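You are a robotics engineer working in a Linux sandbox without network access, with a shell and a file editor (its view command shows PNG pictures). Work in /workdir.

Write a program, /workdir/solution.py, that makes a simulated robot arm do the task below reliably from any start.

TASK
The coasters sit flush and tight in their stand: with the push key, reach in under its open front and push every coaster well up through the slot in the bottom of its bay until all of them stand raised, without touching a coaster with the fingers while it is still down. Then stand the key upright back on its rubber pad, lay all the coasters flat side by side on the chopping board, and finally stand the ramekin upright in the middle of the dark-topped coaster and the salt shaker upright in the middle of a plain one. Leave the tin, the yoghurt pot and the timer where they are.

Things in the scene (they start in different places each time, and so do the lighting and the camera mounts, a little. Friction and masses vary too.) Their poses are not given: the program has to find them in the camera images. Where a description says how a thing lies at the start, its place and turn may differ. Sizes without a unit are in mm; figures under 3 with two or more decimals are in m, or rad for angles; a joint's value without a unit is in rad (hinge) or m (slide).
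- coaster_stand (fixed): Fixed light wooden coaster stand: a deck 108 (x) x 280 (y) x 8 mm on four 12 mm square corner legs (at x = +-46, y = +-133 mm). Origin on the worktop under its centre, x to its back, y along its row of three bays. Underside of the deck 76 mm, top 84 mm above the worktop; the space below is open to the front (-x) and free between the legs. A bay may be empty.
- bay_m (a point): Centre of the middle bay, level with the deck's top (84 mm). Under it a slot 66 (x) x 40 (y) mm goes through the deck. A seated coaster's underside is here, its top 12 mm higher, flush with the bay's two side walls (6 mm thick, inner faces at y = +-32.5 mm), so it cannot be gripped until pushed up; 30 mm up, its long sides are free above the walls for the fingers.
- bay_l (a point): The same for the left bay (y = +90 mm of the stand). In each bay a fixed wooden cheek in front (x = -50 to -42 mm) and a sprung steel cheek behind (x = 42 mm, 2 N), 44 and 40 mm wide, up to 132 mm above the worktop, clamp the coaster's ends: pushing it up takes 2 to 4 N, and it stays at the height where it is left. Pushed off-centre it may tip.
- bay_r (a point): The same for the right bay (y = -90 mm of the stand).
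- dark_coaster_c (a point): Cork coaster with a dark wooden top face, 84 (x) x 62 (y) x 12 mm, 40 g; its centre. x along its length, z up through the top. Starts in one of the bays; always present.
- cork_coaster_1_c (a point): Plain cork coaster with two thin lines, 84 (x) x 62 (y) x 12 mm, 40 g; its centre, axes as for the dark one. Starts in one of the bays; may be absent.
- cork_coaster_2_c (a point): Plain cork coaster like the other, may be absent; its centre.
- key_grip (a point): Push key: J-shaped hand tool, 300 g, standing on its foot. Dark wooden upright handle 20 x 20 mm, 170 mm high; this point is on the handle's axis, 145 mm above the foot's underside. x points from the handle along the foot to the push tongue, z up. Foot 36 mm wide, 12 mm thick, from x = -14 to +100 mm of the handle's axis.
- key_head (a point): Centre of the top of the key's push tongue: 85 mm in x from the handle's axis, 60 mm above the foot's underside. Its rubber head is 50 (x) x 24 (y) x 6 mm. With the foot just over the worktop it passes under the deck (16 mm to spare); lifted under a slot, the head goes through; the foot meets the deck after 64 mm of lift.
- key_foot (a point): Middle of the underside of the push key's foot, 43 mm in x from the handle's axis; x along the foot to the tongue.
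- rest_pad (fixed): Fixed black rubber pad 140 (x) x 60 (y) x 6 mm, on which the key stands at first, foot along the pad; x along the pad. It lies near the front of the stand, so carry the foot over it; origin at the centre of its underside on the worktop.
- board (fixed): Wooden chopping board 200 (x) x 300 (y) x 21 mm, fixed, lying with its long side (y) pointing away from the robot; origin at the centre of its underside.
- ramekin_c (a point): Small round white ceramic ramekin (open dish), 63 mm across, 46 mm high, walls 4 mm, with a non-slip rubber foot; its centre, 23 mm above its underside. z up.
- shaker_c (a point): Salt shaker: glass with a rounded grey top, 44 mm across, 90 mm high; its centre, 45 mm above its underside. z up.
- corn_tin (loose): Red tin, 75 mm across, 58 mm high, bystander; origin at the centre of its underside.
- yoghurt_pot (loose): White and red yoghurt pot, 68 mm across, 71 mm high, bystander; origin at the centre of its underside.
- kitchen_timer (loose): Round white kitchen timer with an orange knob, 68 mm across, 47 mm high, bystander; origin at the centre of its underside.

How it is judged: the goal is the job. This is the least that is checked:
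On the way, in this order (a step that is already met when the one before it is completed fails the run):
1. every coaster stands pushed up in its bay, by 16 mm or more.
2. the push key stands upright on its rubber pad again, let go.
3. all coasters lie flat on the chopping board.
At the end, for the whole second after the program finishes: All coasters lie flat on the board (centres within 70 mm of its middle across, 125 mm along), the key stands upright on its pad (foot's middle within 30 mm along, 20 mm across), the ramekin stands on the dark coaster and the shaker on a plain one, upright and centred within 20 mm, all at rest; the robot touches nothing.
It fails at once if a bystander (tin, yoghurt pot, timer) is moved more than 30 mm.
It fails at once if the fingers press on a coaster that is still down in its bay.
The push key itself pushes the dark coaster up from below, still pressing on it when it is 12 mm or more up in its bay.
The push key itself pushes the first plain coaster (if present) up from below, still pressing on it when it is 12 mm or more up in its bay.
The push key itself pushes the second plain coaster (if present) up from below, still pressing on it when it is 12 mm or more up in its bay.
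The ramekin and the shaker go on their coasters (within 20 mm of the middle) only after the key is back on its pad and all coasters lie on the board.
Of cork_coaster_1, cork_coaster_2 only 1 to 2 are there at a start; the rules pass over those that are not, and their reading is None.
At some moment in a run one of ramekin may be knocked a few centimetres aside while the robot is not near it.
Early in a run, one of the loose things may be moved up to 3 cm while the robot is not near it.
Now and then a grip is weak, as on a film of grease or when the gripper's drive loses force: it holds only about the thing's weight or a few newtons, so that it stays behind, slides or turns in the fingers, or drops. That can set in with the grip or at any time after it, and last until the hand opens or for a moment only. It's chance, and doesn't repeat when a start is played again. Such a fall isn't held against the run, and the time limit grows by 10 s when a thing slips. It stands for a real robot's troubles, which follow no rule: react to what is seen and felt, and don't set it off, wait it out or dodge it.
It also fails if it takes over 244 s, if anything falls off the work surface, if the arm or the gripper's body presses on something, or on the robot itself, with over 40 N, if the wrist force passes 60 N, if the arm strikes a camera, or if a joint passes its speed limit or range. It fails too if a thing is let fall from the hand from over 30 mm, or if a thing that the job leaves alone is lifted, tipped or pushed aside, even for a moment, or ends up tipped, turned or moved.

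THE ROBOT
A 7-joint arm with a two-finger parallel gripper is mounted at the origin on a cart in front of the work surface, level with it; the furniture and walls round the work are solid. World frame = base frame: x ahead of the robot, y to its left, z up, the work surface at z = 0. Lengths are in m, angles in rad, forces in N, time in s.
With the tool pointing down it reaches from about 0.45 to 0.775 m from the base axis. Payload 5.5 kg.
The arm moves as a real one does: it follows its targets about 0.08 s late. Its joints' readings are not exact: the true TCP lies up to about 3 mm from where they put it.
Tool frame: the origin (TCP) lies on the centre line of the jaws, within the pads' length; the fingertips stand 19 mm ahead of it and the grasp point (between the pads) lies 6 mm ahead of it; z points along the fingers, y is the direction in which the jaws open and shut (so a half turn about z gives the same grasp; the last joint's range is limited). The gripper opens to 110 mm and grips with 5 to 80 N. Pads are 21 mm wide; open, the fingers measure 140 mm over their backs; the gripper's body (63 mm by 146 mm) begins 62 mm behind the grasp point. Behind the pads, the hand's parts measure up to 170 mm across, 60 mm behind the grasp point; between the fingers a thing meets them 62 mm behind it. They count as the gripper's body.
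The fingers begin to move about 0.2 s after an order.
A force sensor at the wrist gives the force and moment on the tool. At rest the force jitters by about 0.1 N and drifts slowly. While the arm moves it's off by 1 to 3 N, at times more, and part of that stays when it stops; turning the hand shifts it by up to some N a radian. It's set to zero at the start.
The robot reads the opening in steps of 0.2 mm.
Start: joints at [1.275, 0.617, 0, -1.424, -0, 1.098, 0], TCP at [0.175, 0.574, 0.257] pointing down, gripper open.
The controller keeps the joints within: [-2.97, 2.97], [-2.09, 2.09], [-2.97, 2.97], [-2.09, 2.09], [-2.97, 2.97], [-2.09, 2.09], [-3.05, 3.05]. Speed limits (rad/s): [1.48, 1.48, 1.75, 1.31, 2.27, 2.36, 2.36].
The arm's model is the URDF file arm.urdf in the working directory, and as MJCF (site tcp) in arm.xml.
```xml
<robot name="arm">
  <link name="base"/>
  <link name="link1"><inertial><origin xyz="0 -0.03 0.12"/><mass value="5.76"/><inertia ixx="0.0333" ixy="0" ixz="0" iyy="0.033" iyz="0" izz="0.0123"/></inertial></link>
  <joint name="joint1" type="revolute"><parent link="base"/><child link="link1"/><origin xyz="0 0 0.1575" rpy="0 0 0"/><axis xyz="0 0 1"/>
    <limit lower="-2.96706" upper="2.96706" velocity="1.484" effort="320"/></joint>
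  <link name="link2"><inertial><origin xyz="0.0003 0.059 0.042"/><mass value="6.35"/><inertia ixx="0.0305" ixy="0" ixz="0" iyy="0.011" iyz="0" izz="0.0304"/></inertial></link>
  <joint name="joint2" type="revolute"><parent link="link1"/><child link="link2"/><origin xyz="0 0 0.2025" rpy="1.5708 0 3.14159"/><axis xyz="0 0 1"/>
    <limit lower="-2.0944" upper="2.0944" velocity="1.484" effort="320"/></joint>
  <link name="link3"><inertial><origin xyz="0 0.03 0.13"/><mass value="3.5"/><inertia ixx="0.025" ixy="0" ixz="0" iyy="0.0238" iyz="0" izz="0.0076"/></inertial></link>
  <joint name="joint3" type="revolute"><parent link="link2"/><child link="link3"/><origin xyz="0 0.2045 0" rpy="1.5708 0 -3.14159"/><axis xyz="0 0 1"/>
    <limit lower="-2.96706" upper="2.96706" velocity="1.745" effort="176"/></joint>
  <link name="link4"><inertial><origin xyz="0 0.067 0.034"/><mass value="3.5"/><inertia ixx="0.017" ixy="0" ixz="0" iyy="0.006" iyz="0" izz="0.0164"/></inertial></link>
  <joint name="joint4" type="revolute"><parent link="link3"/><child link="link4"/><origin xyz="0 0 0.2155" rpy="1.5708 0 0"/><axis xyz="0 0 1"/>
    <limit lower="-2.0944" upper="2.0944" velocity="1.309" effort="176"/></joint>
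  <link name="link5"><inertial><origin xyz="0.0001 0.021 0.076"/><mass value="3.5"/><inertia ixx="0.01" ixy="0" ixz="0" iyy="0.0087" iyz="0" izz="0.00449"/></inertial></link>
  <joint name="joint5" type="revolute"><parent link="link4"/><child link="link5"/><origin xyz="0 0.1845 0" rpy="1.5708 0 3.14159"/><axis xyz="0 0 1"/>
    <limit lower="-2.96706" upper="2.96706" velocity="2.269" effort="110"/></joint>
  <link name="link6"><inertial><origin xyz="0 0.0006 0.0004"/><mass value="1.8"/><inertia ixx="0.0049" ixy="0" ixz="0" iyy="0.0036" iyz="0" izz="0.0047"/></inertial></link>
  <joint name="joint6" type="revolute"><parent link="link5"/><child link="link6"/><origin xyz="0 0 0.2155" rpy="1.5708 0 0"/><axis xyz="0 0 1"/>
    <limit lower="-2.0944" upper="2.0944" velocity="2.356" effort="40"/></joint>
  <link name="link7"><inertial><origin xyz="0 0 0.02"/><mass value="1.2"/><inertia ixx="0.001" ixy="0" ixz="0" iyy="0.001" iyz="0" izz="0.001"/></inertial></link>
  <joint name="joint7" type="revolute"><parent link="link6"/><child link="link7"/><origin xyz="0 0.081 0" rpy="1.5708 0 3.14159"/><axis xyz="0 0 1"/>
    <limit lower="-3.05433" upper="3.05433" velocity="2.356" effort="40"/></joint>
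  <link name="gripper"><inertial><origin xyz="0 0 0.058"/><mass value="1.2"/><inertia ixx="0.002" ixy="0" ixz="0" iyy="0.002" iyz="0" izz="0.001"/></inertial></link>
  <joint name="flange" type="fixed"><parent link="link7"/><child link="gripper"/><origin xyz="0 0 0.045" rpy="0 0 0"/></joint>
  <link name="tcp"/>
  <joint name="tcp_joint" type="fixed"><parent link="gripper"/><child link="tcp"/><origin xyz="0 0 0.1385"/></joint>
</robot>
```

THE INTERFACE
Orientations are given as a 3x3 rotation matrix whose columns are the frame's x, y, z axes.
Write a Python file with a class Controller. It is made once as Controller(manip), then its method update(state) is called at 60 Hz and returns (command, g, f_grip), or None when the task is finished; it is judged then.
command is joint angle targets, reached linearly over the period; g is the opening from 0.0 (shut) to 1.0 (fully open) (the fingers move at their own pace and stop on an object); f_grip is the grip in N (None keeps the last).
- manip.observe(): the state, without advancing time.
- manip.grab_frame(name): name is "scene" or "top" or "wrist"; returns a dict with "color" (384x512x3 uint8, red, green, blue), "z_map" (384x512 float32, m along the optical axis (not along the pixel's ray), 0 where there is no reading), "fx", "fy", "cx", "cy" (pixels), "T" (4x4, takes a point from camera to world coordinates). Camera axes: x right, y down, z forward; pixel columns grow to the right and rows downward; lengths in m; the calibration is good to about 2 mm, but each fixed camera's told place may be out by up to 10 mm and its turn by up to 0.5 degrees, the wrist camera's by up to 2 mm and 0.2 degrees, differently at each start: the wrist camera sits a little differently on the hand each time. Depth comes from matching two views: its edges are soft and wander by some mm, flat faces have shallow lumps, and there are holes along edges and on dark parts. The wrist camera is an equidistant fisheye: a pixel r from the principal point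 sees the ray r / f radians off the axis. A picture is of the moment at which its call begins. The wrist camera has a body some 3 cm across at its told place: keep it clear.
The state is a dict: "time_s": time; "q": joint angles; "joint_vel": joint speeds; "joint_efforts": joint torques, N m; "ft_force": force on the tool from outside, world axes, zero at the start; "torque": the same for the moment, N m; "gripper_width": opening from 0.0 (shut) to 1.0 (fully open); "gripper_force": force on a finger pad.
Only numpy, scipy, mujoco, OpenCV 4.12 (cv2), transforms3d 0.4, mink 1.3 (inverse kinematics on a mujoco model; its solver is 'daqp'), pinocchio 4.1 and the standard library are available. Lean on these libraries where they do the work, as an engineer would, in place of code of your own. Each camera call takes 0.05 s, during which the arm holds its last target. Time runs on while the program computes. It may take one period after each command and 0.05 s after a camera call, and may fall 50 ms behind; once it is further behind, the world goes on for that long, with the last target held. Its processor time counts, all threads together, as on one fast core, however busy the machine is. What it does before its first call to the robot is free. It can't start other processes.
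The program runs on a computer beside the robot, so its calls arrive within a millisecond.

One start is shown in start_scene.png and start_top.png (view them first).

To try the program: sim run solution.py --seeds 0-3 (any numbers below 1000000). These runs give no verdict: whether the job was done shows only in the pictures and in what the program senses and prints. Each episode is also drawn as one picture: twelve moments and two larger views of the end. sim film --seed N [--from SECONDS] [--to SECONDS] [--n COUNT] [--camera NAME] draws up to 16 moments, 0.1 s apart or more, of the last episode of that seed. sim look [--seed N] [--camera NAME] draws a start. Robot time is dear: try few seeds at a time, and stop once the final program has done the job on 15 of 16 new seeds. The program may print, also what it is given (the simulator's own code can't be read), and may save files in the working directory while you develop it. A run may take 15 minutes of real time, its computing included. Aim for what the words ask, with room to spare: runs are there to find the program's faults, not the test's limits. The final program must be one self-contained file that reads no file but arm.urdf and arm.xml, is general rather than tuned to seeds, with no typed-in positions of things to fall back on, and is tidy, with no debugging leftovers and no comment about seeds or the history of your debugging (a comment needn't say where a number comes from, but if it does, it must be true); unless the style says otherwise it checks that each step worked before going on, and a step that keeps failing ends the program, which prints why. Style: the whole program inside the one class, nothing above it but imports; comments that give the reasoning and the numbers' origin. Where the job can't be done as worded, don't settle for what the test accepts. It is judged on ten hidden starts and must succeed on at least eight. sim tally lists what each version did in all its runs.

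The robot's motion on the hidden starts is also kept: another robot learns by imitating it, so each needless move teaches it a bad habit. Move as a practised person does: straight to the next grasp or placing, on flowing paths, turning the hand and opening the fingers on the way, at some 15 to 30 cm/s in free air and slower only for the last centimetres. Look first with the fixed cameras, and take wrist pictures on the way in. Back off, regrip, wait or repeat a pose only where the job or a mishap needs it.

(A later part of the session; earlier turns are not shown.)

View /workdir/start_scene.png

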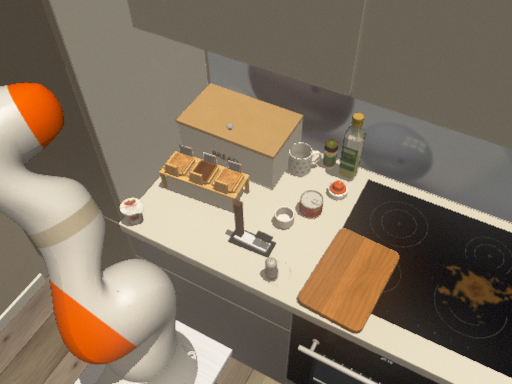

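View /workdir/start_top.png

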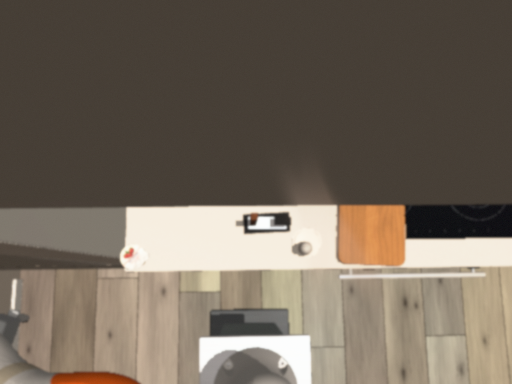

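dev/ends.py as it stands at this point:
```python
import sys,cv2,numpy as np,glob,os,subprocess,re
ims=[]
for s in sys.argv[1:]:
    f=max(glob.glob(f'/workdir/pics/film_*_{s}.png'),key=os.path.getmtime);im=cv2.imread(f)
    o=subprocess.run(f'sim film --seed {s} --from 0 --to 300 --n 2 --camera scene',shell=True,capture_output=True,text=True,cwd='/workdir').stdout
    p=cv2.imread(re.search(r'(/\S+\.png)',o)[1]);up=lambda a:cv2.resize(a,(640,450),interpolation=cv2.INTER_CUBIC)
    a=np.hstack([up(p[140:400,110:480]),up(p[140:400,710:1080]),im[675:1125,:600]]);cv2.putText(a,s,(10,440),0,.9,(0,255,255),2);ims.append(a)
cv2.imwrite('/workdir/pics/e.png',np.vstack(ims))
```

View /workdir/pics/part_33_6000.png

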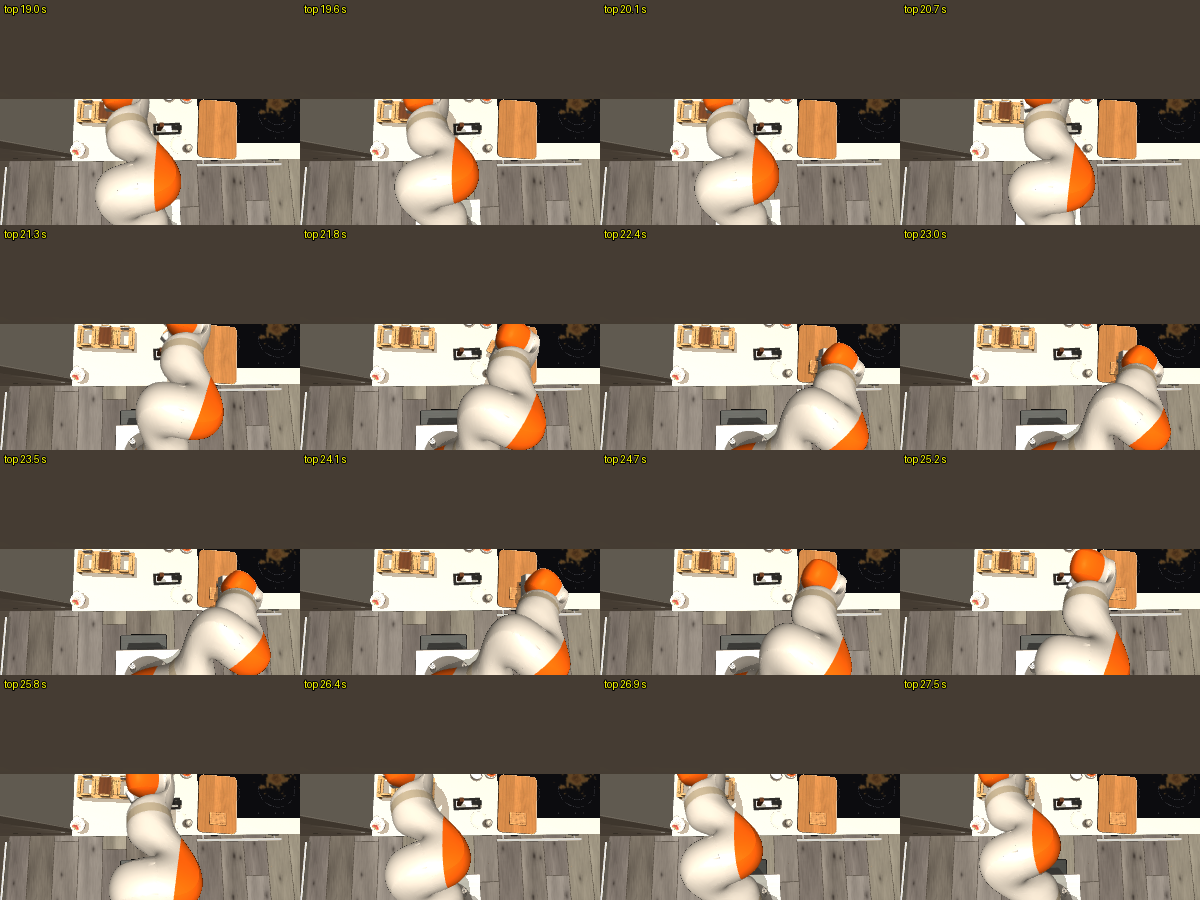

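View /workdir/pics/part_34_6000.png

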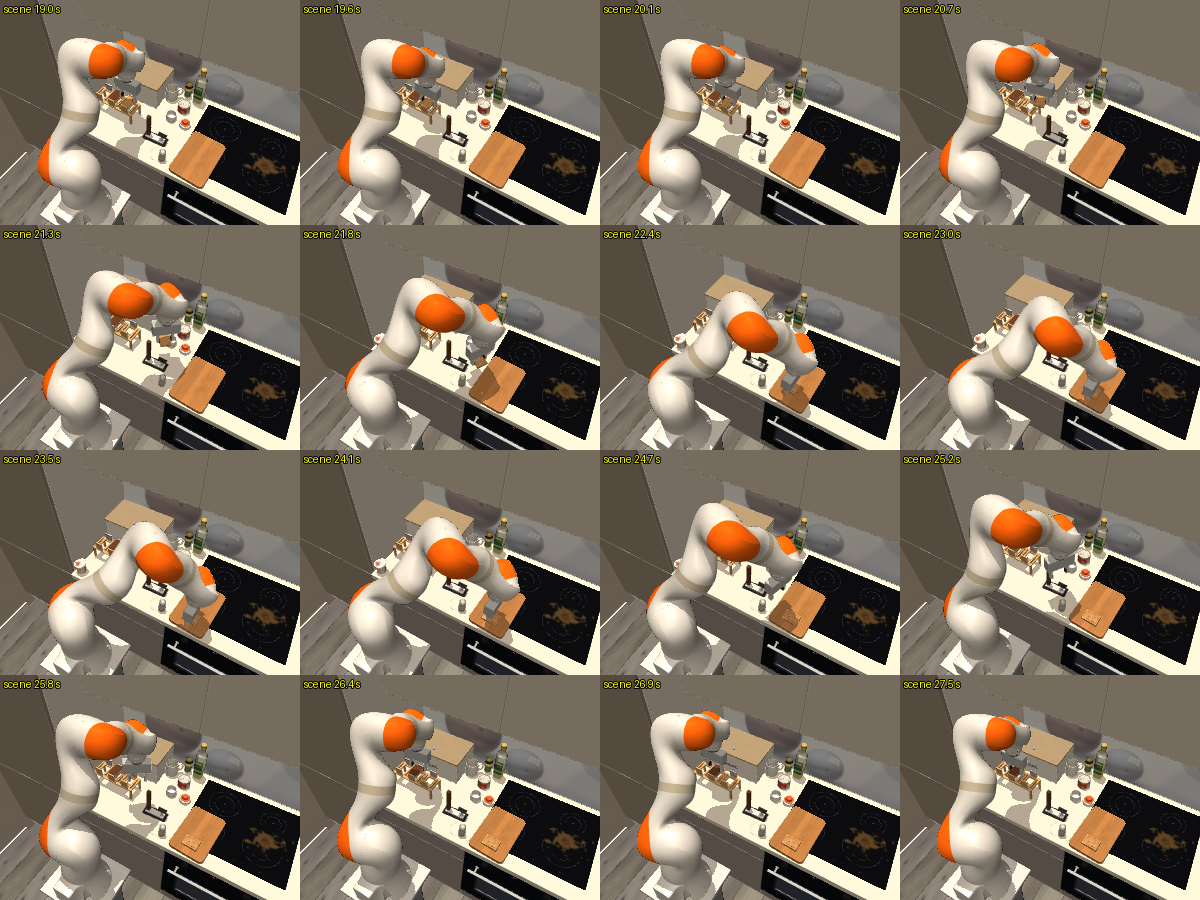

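```bash
cd /workdir; sim run solution.py --seeds 6004-6007; python3 dev/ends.py 6004 6005 6006 6007; sim tally | tail -1
```

```text
seed 6004: ran (73.32 s, 0.4 s of it while the program computed)
  peaks (forces smoothed over 0.04 s; joint_speed as a share of its limit): {'wrist_N': 9.74, 'joint_speed': 0.65}
  printed:
       7.0 s  plain coaster of the right bay is up by 31 mm
       9.3 s  plain coaster of the middle bay is up by 31 mm
      11.7 s  dark coaster of the left bay is up by 32 mm
      15.1 s  key is back on its pad
      21.5 s  plain coaster of the right bay lies on the board
      29.2 s  plain coaster of the middle bay lies on the board
      37.5 s  dark coaster of the left bay lies on the board
      40.6 s  set the ramekin: it has slipped out of the fingers
      47.1 s  ramekin stands on the dark coaster of the left bay
      49.3 s  the ramekin has been knocked 75 mm aside
      55.5 s  ramekin stands aside
      60.0 s  dark coaster of the left bay lies on the board
      65.7 s  ramekin stands on the dark coaster of the left bay
      71.8 s  shaker stands on the plain coaster of the right bay
      72.0 s  done
seed 6005: ran (50.22 s, 0.32 s of it while the program computed)
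  peaks (forces smoothed over 0.04 s; joint_speed as a share of its limit): {'wrist_N': 26.07, 'joint_speed': 0.63}
  printed:
       7.1 s  plain coaster of the right bay is up by 31 mm
       9.4 s  dark coaster of the middle bay is up by 32 mm
      11.8 s  plain coaster of the left bay is up by 31 mm
      15.2 s  key is back on its pad
      21.6 s  plain coaster of the right bay lies on the board
      29.3 s  dark coaster of the middle bay lies on the board
      37.5 s  plain coaster of the left bay lies on the board
      43.3 s  ramekin stands on the dark coaster of the middle bay
      48.7 s  shaker stands on the plain coaster of the right bay
      48.9 s  done
seed 6006: ran (41.65 s, 0.48 s of it while the program computed)
  peaks (forces smoothed over 0.04 s; joint_speed as a share of its limit): {'wrist_N': 14.86, 'joint_speed': 0.83}
  printed:
       4.1 s  the ramekin has moved by 27 mm
       7.6 s  plain coaster of the right bay is up by 31 mm
      10.0 s  dark coaster of the middle bay is up by 32 mm
      13.7 s  key is back on its pad
      20.3 s  plain coaster of the right bay lies on the board
      28.3 s  dark coaster of the middle bay lies on the board
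      34.1 s  ramekin stands on the dark coaster of the middle bay
      40.2 s  shaker stands on the plain coaster of the right bay
      40.4 s  done
seed 6007: ran (47.51 s, 0.28 s of it while the program computed)
  peaks (forces smoothed over 0.04 s; joint_speed as a share of its limit): {'wrist_N': 5.33, 'joint_speed': 0.72}
  printed:
       6.7 s  plain coaster of the left bay is up by 31 mm
       9.0 s  dark coaster of the middle bay is up by 32 mm
      11.4 s  plain coaster of the right bay is up by 31 mm
      14.5 s  key is back on its pad
      20.5 s  plain coaster of the right bay lies on the board
      27.5 s  dark coaster of the middle bay lies on the board
      35.0 s  plain coaster of the left bay lies on the board
      40.3 s  ramekin stands on the dark coaster of the middle bay
      46.0 s  shaker stands on the plain coaster of the right bay
      46.2 s  done
seed 6004 drawn, picture: /workdir/pics/film_151_6004.png
seed 6005 drawn, picture: /workdir/pics/film_151_6005.png
seed 6006 drawn, picture: /workdir/pics/film_151_6006.png
seed 6007 drawn, picture: /workdir/pics/film_151_6007.png
4 run
version 30, solution.py as it stands: 8 runs, on seeds 6000-6007; peak wrist force 26 N, highest fall 0 mm, largest shift of a thing to be left alone 24 mm
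```

View /workdir/pics/e.png

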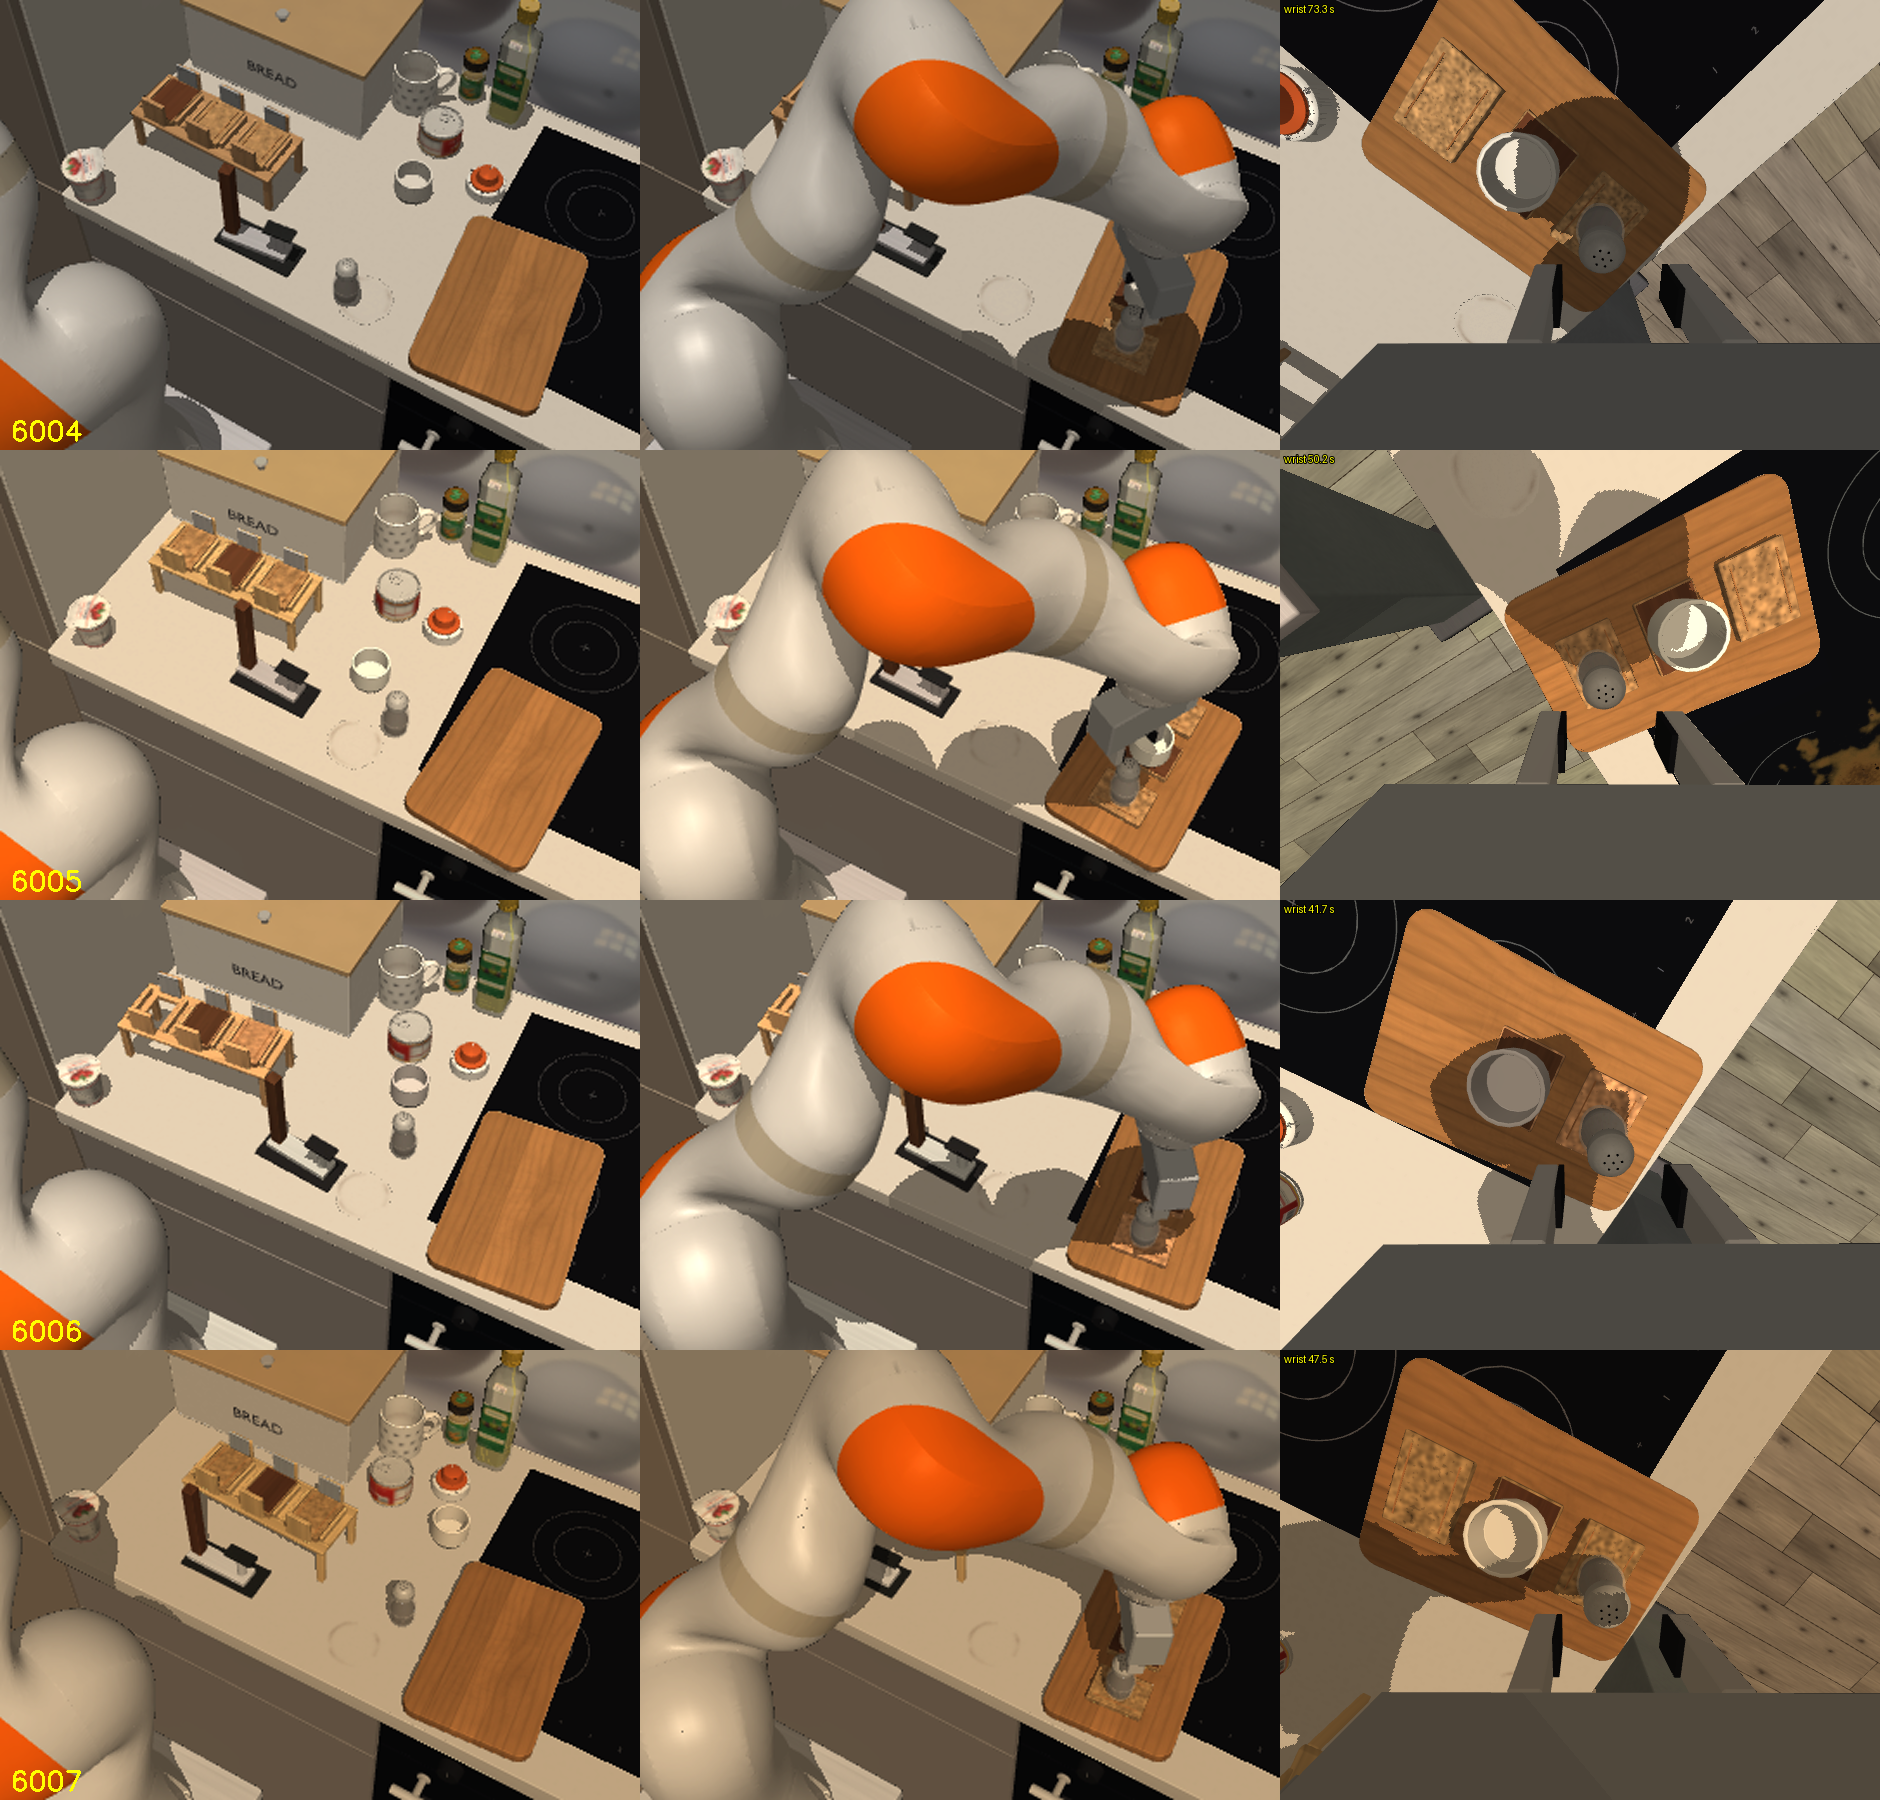

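```bash
cd /workdir; sim run solution.py --seeds 6008-6011; python3 dev/ends.py 6008 6009 6010 6011; sim tally | tail -1
```

```text
seed 6008: ran (42.16 s, 0.34 s of it while the program computed)
  peaks (forces smoothed over 0.04 s; joint_speed as a share of its limit): {'wrist_N': 5.49, 'joint_speed': 0.71}
  printed:
       6.9 s  plain coaster of the left bay is up by 31 mm
       9.2 s  dark coaster of the middle bay is up by 32 mm
       9.2 s  the ramekin has moved by 80 mm
      12.4 s  key is back on its pad
      15.3 s  lay the dark coaster of the middle bay: it has slipped out of the fingers
      21.2 s  dark coaster of the middle bay lies on the board
      28.6 s  plain coaster of the left bay lies on the board
      34.4 s  ramekin stands on the dark coaster of the middle bay
      40.7 s  shaker stands on the plain coaster of the left bay
      40.9 s  done
seed 6009: ran (49.83 s, 0.29 s of it while the program computed)
  peaks (forces smoothed over 0.04 s; joint_speed as a share of its limit): {'wrist_N': 20.91, 'joint_speed': 0.68}
  printed:
       6.9 s  dark coaster of the left bay is up by 28 mm
       9.2 s  plain coaster of the middle bay is up by 28 mm
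      11.6 s  plain coaster of the right bay is up by 28 mm
      14.7 s  key is back on its pad
      21.1 s  plain coaster of the right bay lies on the board
      28.6 s  plain coaster of the middle bay lies on the board
      36.7 s  dark coaster of the left bay lies on the board
      42.7 s  ramekin stands on the dark coaster of the left bay
      48.3 s  shaker stands on the plain coaster of the right bay
      48.5 s  done
seed 6010: ran (61.03 s, 0.28 s of it while the program computed)
  peaks (forces smoothed over 0.04 s; joint_speed as a share of its limit): {'wrist_N': 26.02, 'joint_speed': 0.75}
  printed:
       6.7 s  dark coaster of the middle bay is up by 32 mm
       9.1 s  plain coaster of the right bay is up by 31 mm
      12.2 s  key is back on its pad
      18.1 s  plain coaster of the right bay lies on the board
      24.9 s  dark coaster of the middle bay lies on the board
      30.1 s  ramekin stands on the dark coaster of the middle bay
      32.5 s  the ramekin has been knocked 63 mm aside
      39.0 s  ramekin stands aside
      43.9 s  dark coaster of the middle bay lies on the board
      47.9 s  plain coaster of the right bay lies on the board
      53.1 s  ramekin stands on the dark coaster of the middle bay
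      59.5 s  shaker stands on the plain coaster of the right bay
      59.7 s  done
seed 6011: ran (40.85 s, 0.27 s of it while the program computed)
  peaks (forces smoothed over 0.04 s; joint_speed as a share of its limit): {'wrist_N': 17.72, 'joint_speed': 0.74}
  printed:
       5.7 s  key: it has slipped by 9 mm
       9.2 s  plain coaster of the middle bay is up by 31 mm
      11.6 s  dark coaster of the right bay is up by 32 mm
      14.8 s  key is back on its pad
      20.8 s  dark coaster of the right bay lies on the board
      23.6 s  the ramekin has moved by 43 mm
      27.8 s  plain coaster of the middle bay lies on the board
      33.5 s  ramekin stands on the dark coaster of the right bay
      39.4 s  shaker stands on the plain coaster of the middle bay
      39.5 s  done
seed 6008 drawn, picture: /workdir/pics/film_155_6008.png
seed 6009 drawn, picture: /workdir/pics/film_155_6009.png
seed 6010 drawn, picture: /workdir/pics/film_155_6010.png
seed 6011 drawn, picture: /workdir/pics/film_155_6011.png
4 run
version 30, solution.py as it stands: 12 runs, on seeds 6000-6011; peak wrist force 26 N, highest fall 0 mm, largest shift of a thing to be left alone 24 mm
```

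View /workdir/pics/e.png

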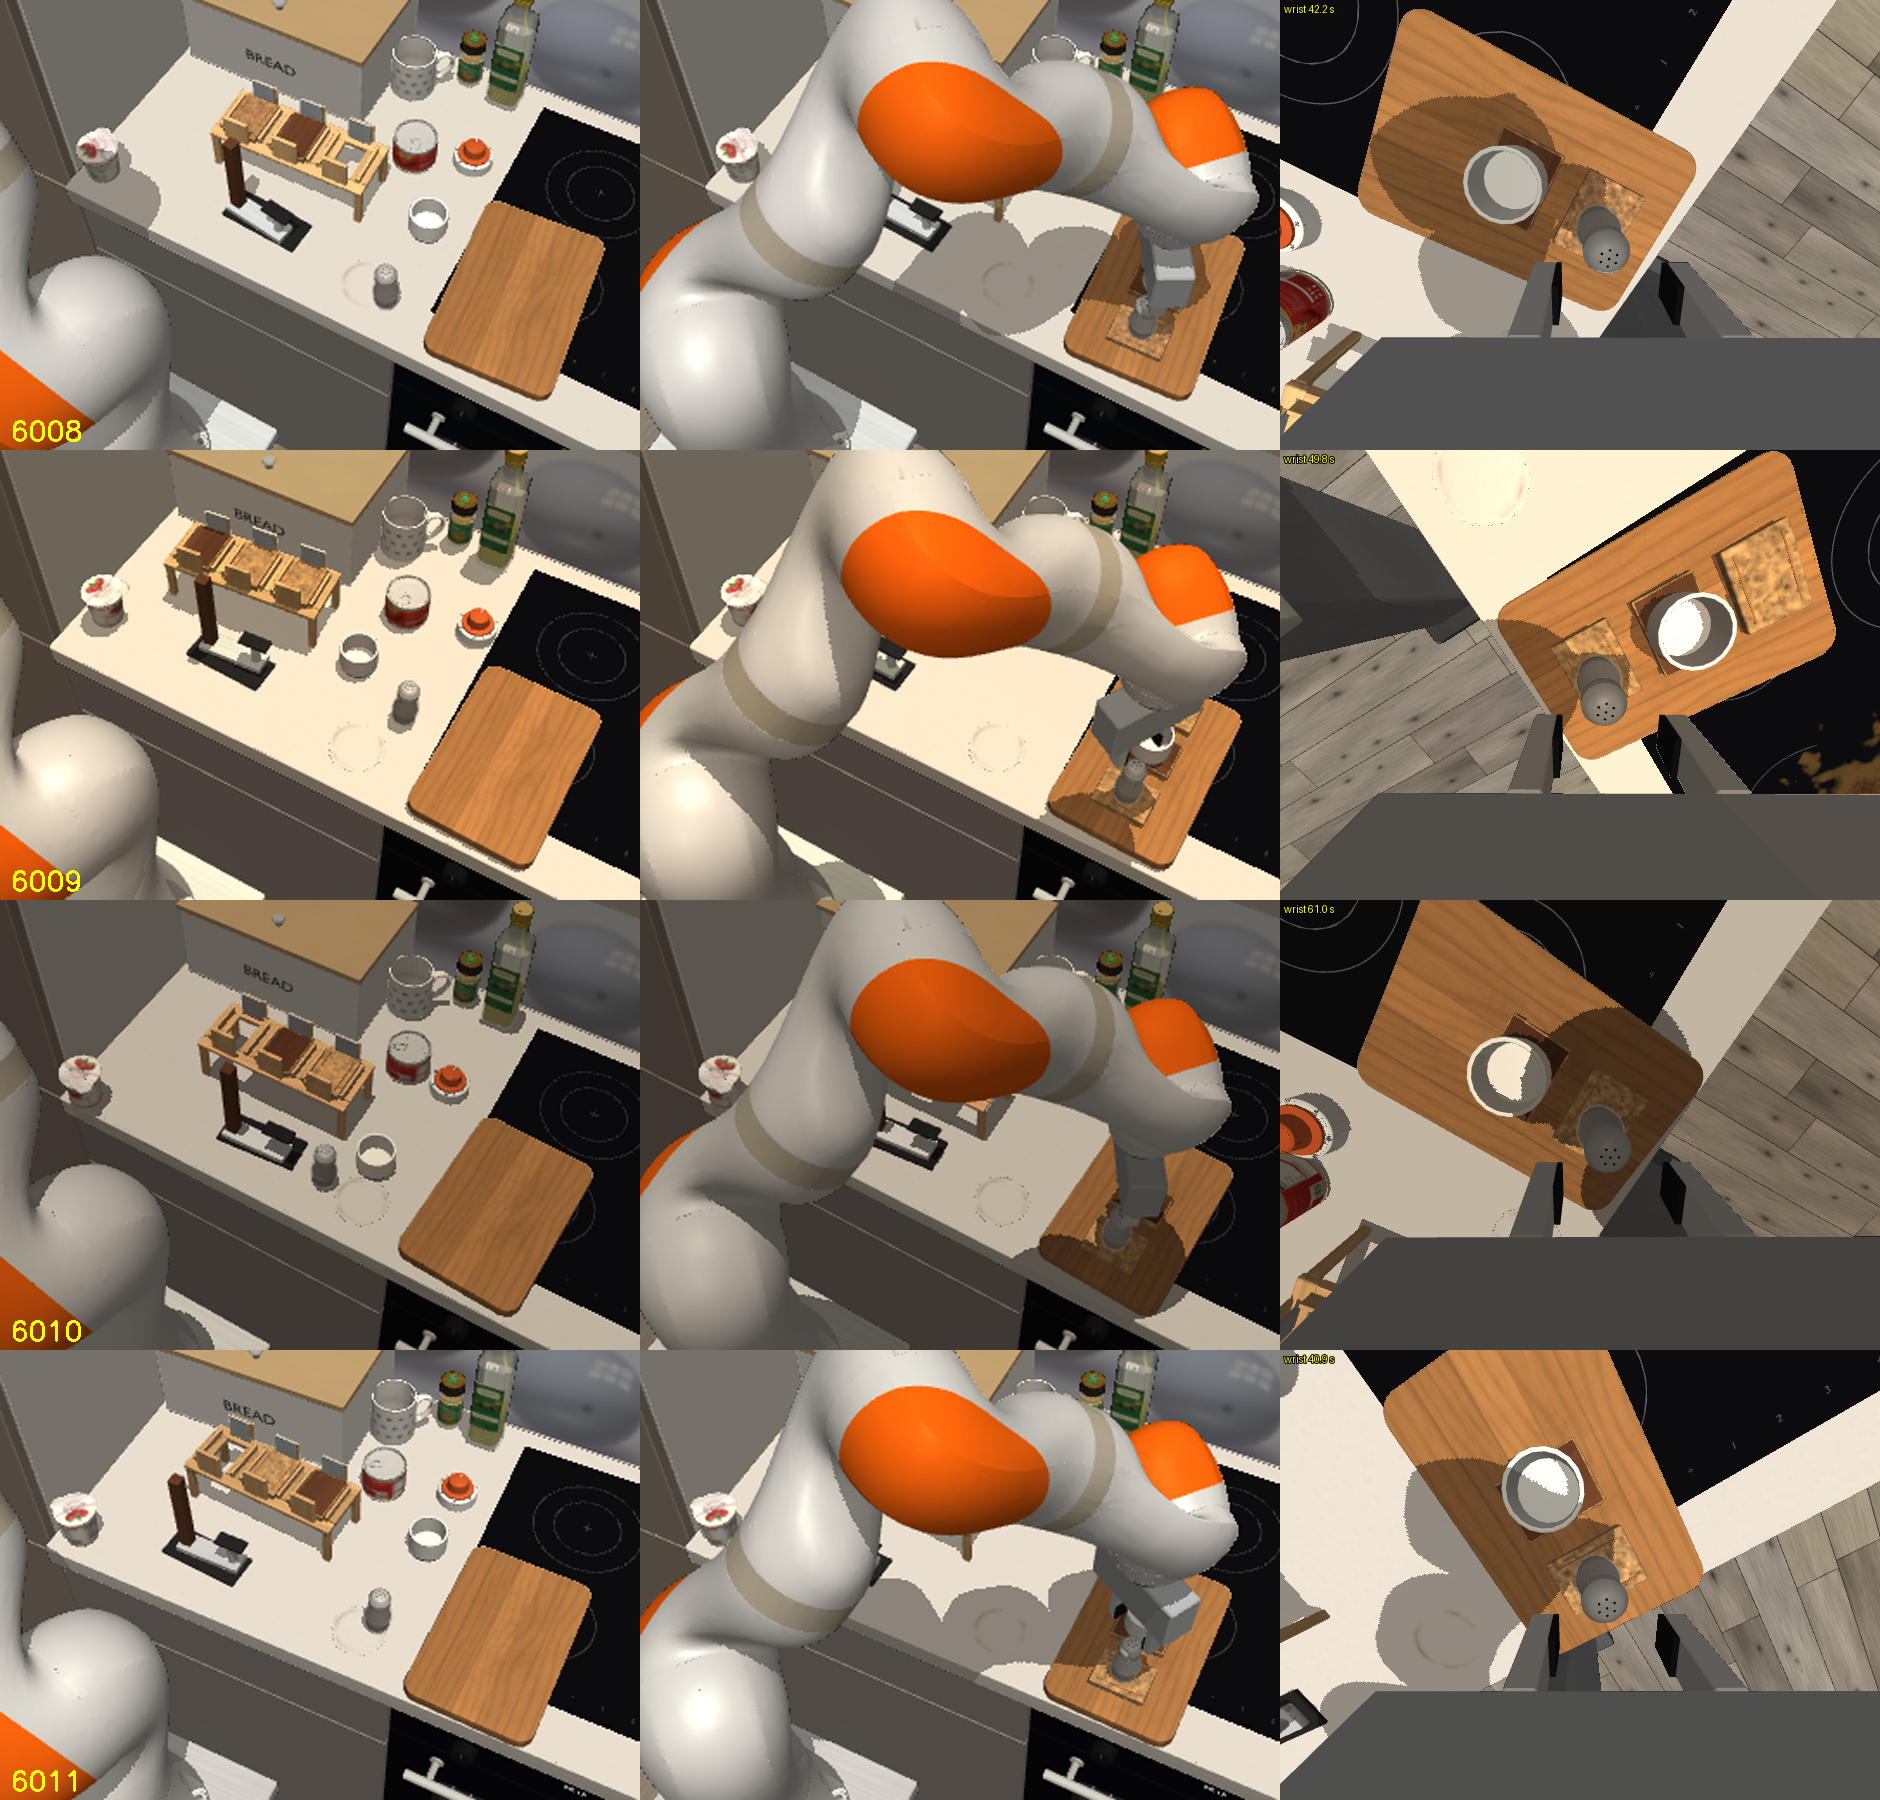

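```bash
cd /workdir; sim run solution.py --seeds 6012-6015; python3 dev/ends.py 6012 6013 6014 6015; sim tally | tail -1
```

```text
seed 6012: ran (50.2 s, 0.27 s of it while the program computed)
  peaks (forces smoothed over 0.04 s; joint_speed as a share of its limit): {'wrist_N': 5.01, 'joint_speed': 0.72}
  printed:
       6.8 s  dark coaster of the left bay is up by 32 mm
       9.1 s  plain coaster of the middle bay is up by 31 mm
      11.5 s  plain coaster of the right bay is up by 31 mm
      14.6 s  key is back on its pad
      16.8 s  the shaker has moved by 20 mm
      20.7 s  plain coaster of the right bay lies on the board
      23.5 s  the ramekin has moved by 31 mm
      27.6 s  plain coaster of the middle bay lies on the board
      31.4 s  lay the dark coaster of the left bay: it has slipped out of the fingers
      37.5 s  dark coaster of the left bay lies on the board
      42.2 s  ramekin stands on the dark coaster of the left bay
      48.7 s  shaker stands on the plain coaster of the right bay
      48.9 s  done
seed 6013: ran (50.79 s, 0.29 s of it while the program computed)
  peaks (forces smoothed over 0.04 s; joint_speed as a share of its limit): {'wrist_N': 4.99, 'joint_speed': 0.69}
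  printed:
       6.8 s  dark coaster of the right bay is up by 31 mm
       9.2 s  plain coaster of the middle bay is up by 31 mm
      11.5 s  plain coaster of the left bay is up by 31 mm
      14.7 s  key is back on its pad
      21.1 s  dark coaster of the right bay lies on the board
      24.4 s  the ramekin has moved by 57 mm
      28.9 s  plain coaster of the middle bay lies on the board
      37.4 s  plain coaster of the left bay lies on the board
      43.1 s  ramekin stands on the dark coaster of the right bay
      49.3 s  shaker stands on the plain coaster of the middle bay
      49.5 s  done
seed 6014: ran (51.78 s, 0.28 s of it while the program computed)
  peaks (forces smoothed over 0.04 s; joint_speed as a share of its limit): {'wrist_N': 15.78, 'joint_speed': 0.68}
  printed:
       7.0 s  dark coaster of the right bay is up by 32 mm
       9.3 s  plain coaster of the middle bay is up by 31 mm
      11.7 s  plain coaster of the left bay is up by 31 mm
      14.8 s  key is back on its pad
      17.6 s  lay the dark coaster of the right bay: it has slipped out of the fingers
      23.3 s  dark coaster of the right bay lies on the board
      30.4 s  plain coaster of the middle bay lies on the board
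      33.6 s  the ramekin has moved by 77 mm
      38.1 s  plain coaster of the left bay lies on the board
      43.6 s  ramekin stands on the dark coaster of the right bay
      50.3 s  shaker stands on the plain coaster of the middle bay
      50.5 s  done
seed 6015: ran (48.17 s, 0.93 s of it while the program computed)
  peaks (forces smoothed over 0.04 s; joint_speed as a share of its limit): {'wrist_N': 14.92, 'joint_speed': 0.55}
  printed:
       4.8 s  the ramekin has moved by 22 mm
       8.9 s  dark coaster of the right bay is up by 32 mm
      11.9 s  plain coaster of the left bay is up by 31 mm
      16.4 s  key is back on its pad
      22.9 s  dark coaster of the right bay lies on the board
      31.3 s  plain coaster of the left bay lies on the board
      34.2 s  set the ramekin: the grip has weakened to 9 N
      40.5 s  ramekin stands on the dark coaster of the right bay
      46.7 s  shaker stands on the plain coaster of the left bay
      46.9 s  done
seed 6012 drawn, picture: /workdir/pics/film_159_6012.png
seed 6013 drawn, picture: /workdir/pics/film_159_6013.png
seed 6014 drawn, picture: /workdir/pics/film_159_6014.png
seed 6015 drawn, picture: /workdir/pics/film_159_6015.png
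4 run
version 30, solution.py as it stands: 16 runs, on seeds 6000-6015; peak wrist force 26 N, highest fall 0 mm, largest shift of a thing to be left alone 24 mm
```

View /workdir/pics/e.png

```bash
cd /workdir; md5sum solution.py; wc -l solution.py; grep -n -i "seed\|debug\|todo\|open(\|pickle\|print(" solution.py; grep -n "^[^ #]" solution.py; sim tally
```

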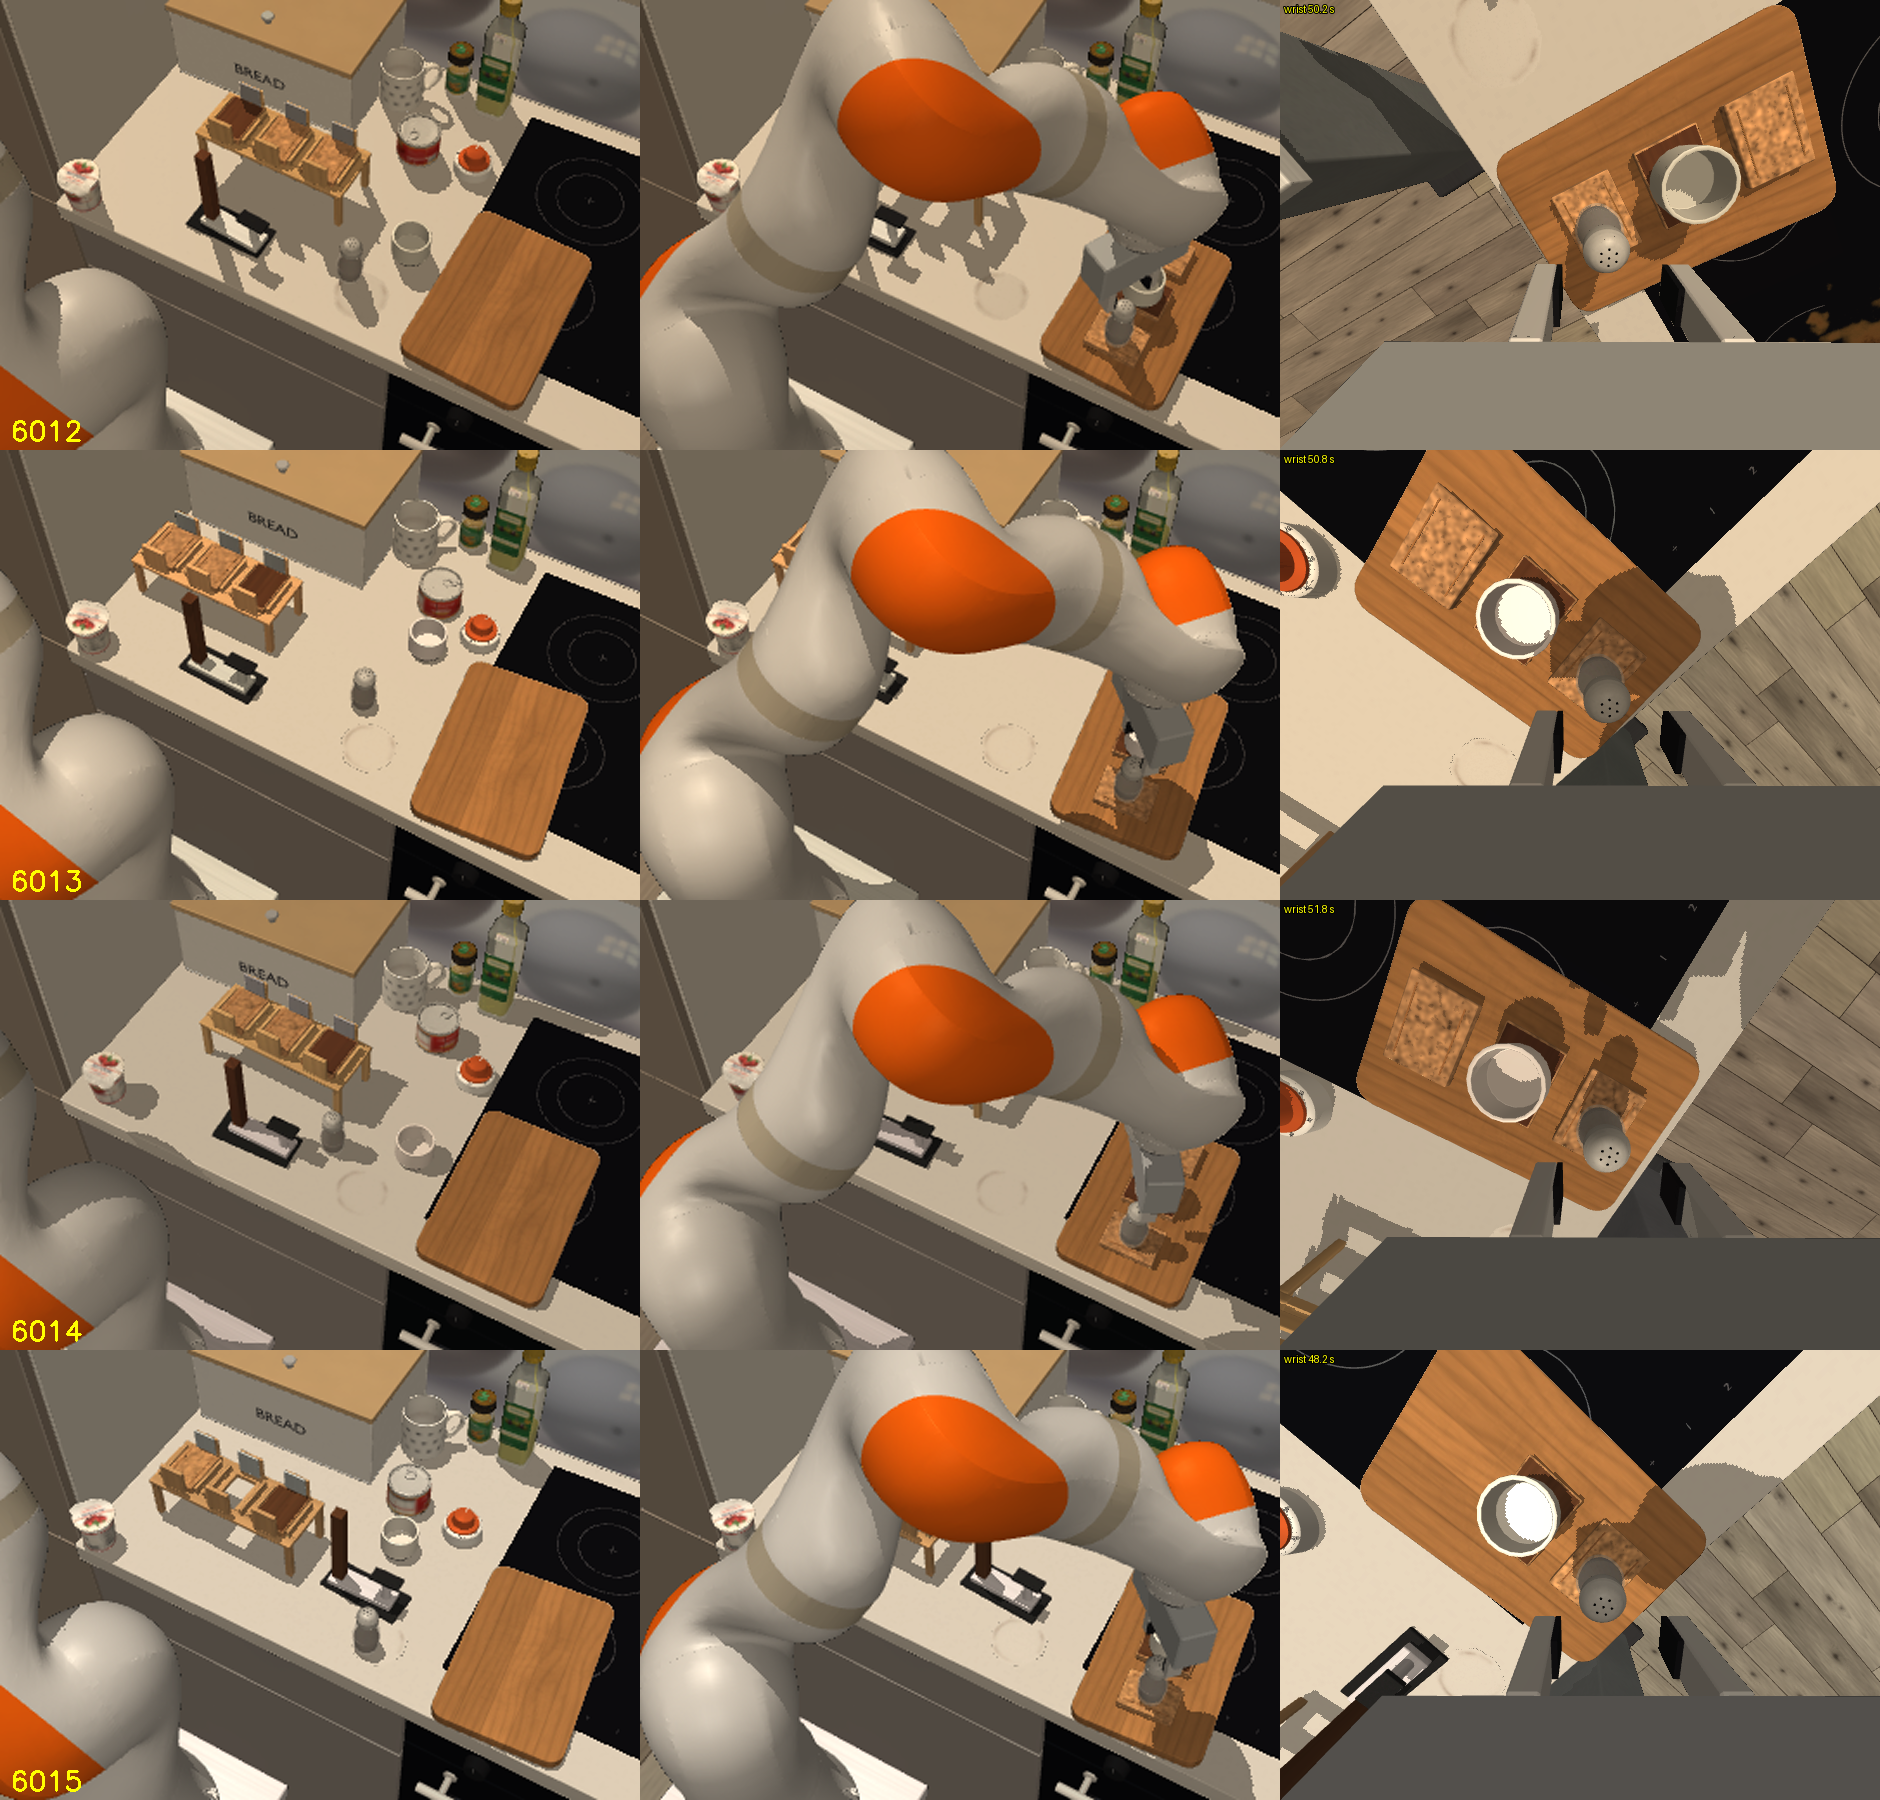

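```text
8c6013feebe8d1a34062aedbb9361d4a  solution.py
1875 solution.py
141:        print(f"{self.state['time_s']:6.1f} s  {text}")
1:from collections import Counter, deque
2:from itertools import product
3:from types import SimpleNamespace
5:import cv2
6:import mink
7:import mujoco
8:import numpy as np
9:from scipy.interpolate import BSpline
10:from scipy.ndimage import gaussian_filter1d
11:from scipy.optimize import least_squares
12:from scipy.spatial.transform import Rotation
15:class Controller:
versions 1-18: 118 runs
version 19, solution.py: 4 runs, on seeds 2000-2003; peak wrist force 18 N, highest fall 12 mm, largest shift of a thing to be left alone 1 mm
version 20, dev/wrapped.py: 2 runs, on seeds 2000-2001; peak wrist force 20 N, highest fall 9 mm, largest shift of a thing to be left alone 2 mm
version 21, dev/wrapped.py: 2 runs, on seeds 2000-2001; peak wrist force 19 N, highest fall 2 mm, largest shift of a thing to be left alone 0 mm
version 22, solution.py: 4 runs, on seeds 3000-3003; peak wrist force 12 N, highest fall 0 mm, largest shift of a thing to be left alone 0 mm
version 23, dev/wrapped.py: 1 runs, on seeds 3003; peak wrist force 11 N, highest fall 0 mm, largest shift of a thing to be left alone 0 mm
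version 24, solution.py: 4 runs, on seeds 4000-4003; peak wrist force 17 N, highest fall 2 mm, largest shift of a thing to be left alone 0 mm
version 25, dev/wrapped.py: 1 runs, on seeds 4002; peak wrist force 42 N, highest fall 0 mm, largest shift of a thing to be left alone 0 mm
version 26, dev/wrapped.py: 1 runs, on seeds 4002; peak wrist force 5 N, highest fall 0 mm, largest shift of a thing to be left alone 0 mm
version 27, solution.py: 4 runs, on seeds 5000-5003; peak wrist force 35 N, highest fall 2 mm, largest shift of a thing to be left alone 0 mm
version 28, dev/wrapped.py: 1 runs, on seeds 5000; peak wrist force 5 N, highest fall 0 mm, largest shift of a thing to be left alone 0 mm
version 29, dev/wrapped.py: 1 runs, on seeds 1000; peak wrist force 9 N, highest fall 0 mm, largest shift of a thing to be left alone 16 mm
version 30, solution.py as it stands: 16 runs, on seeds 6000-6015; peak wrist force 26 N, highest fall 0 mm, largest shift of a thing to be left alone 24 mm
```

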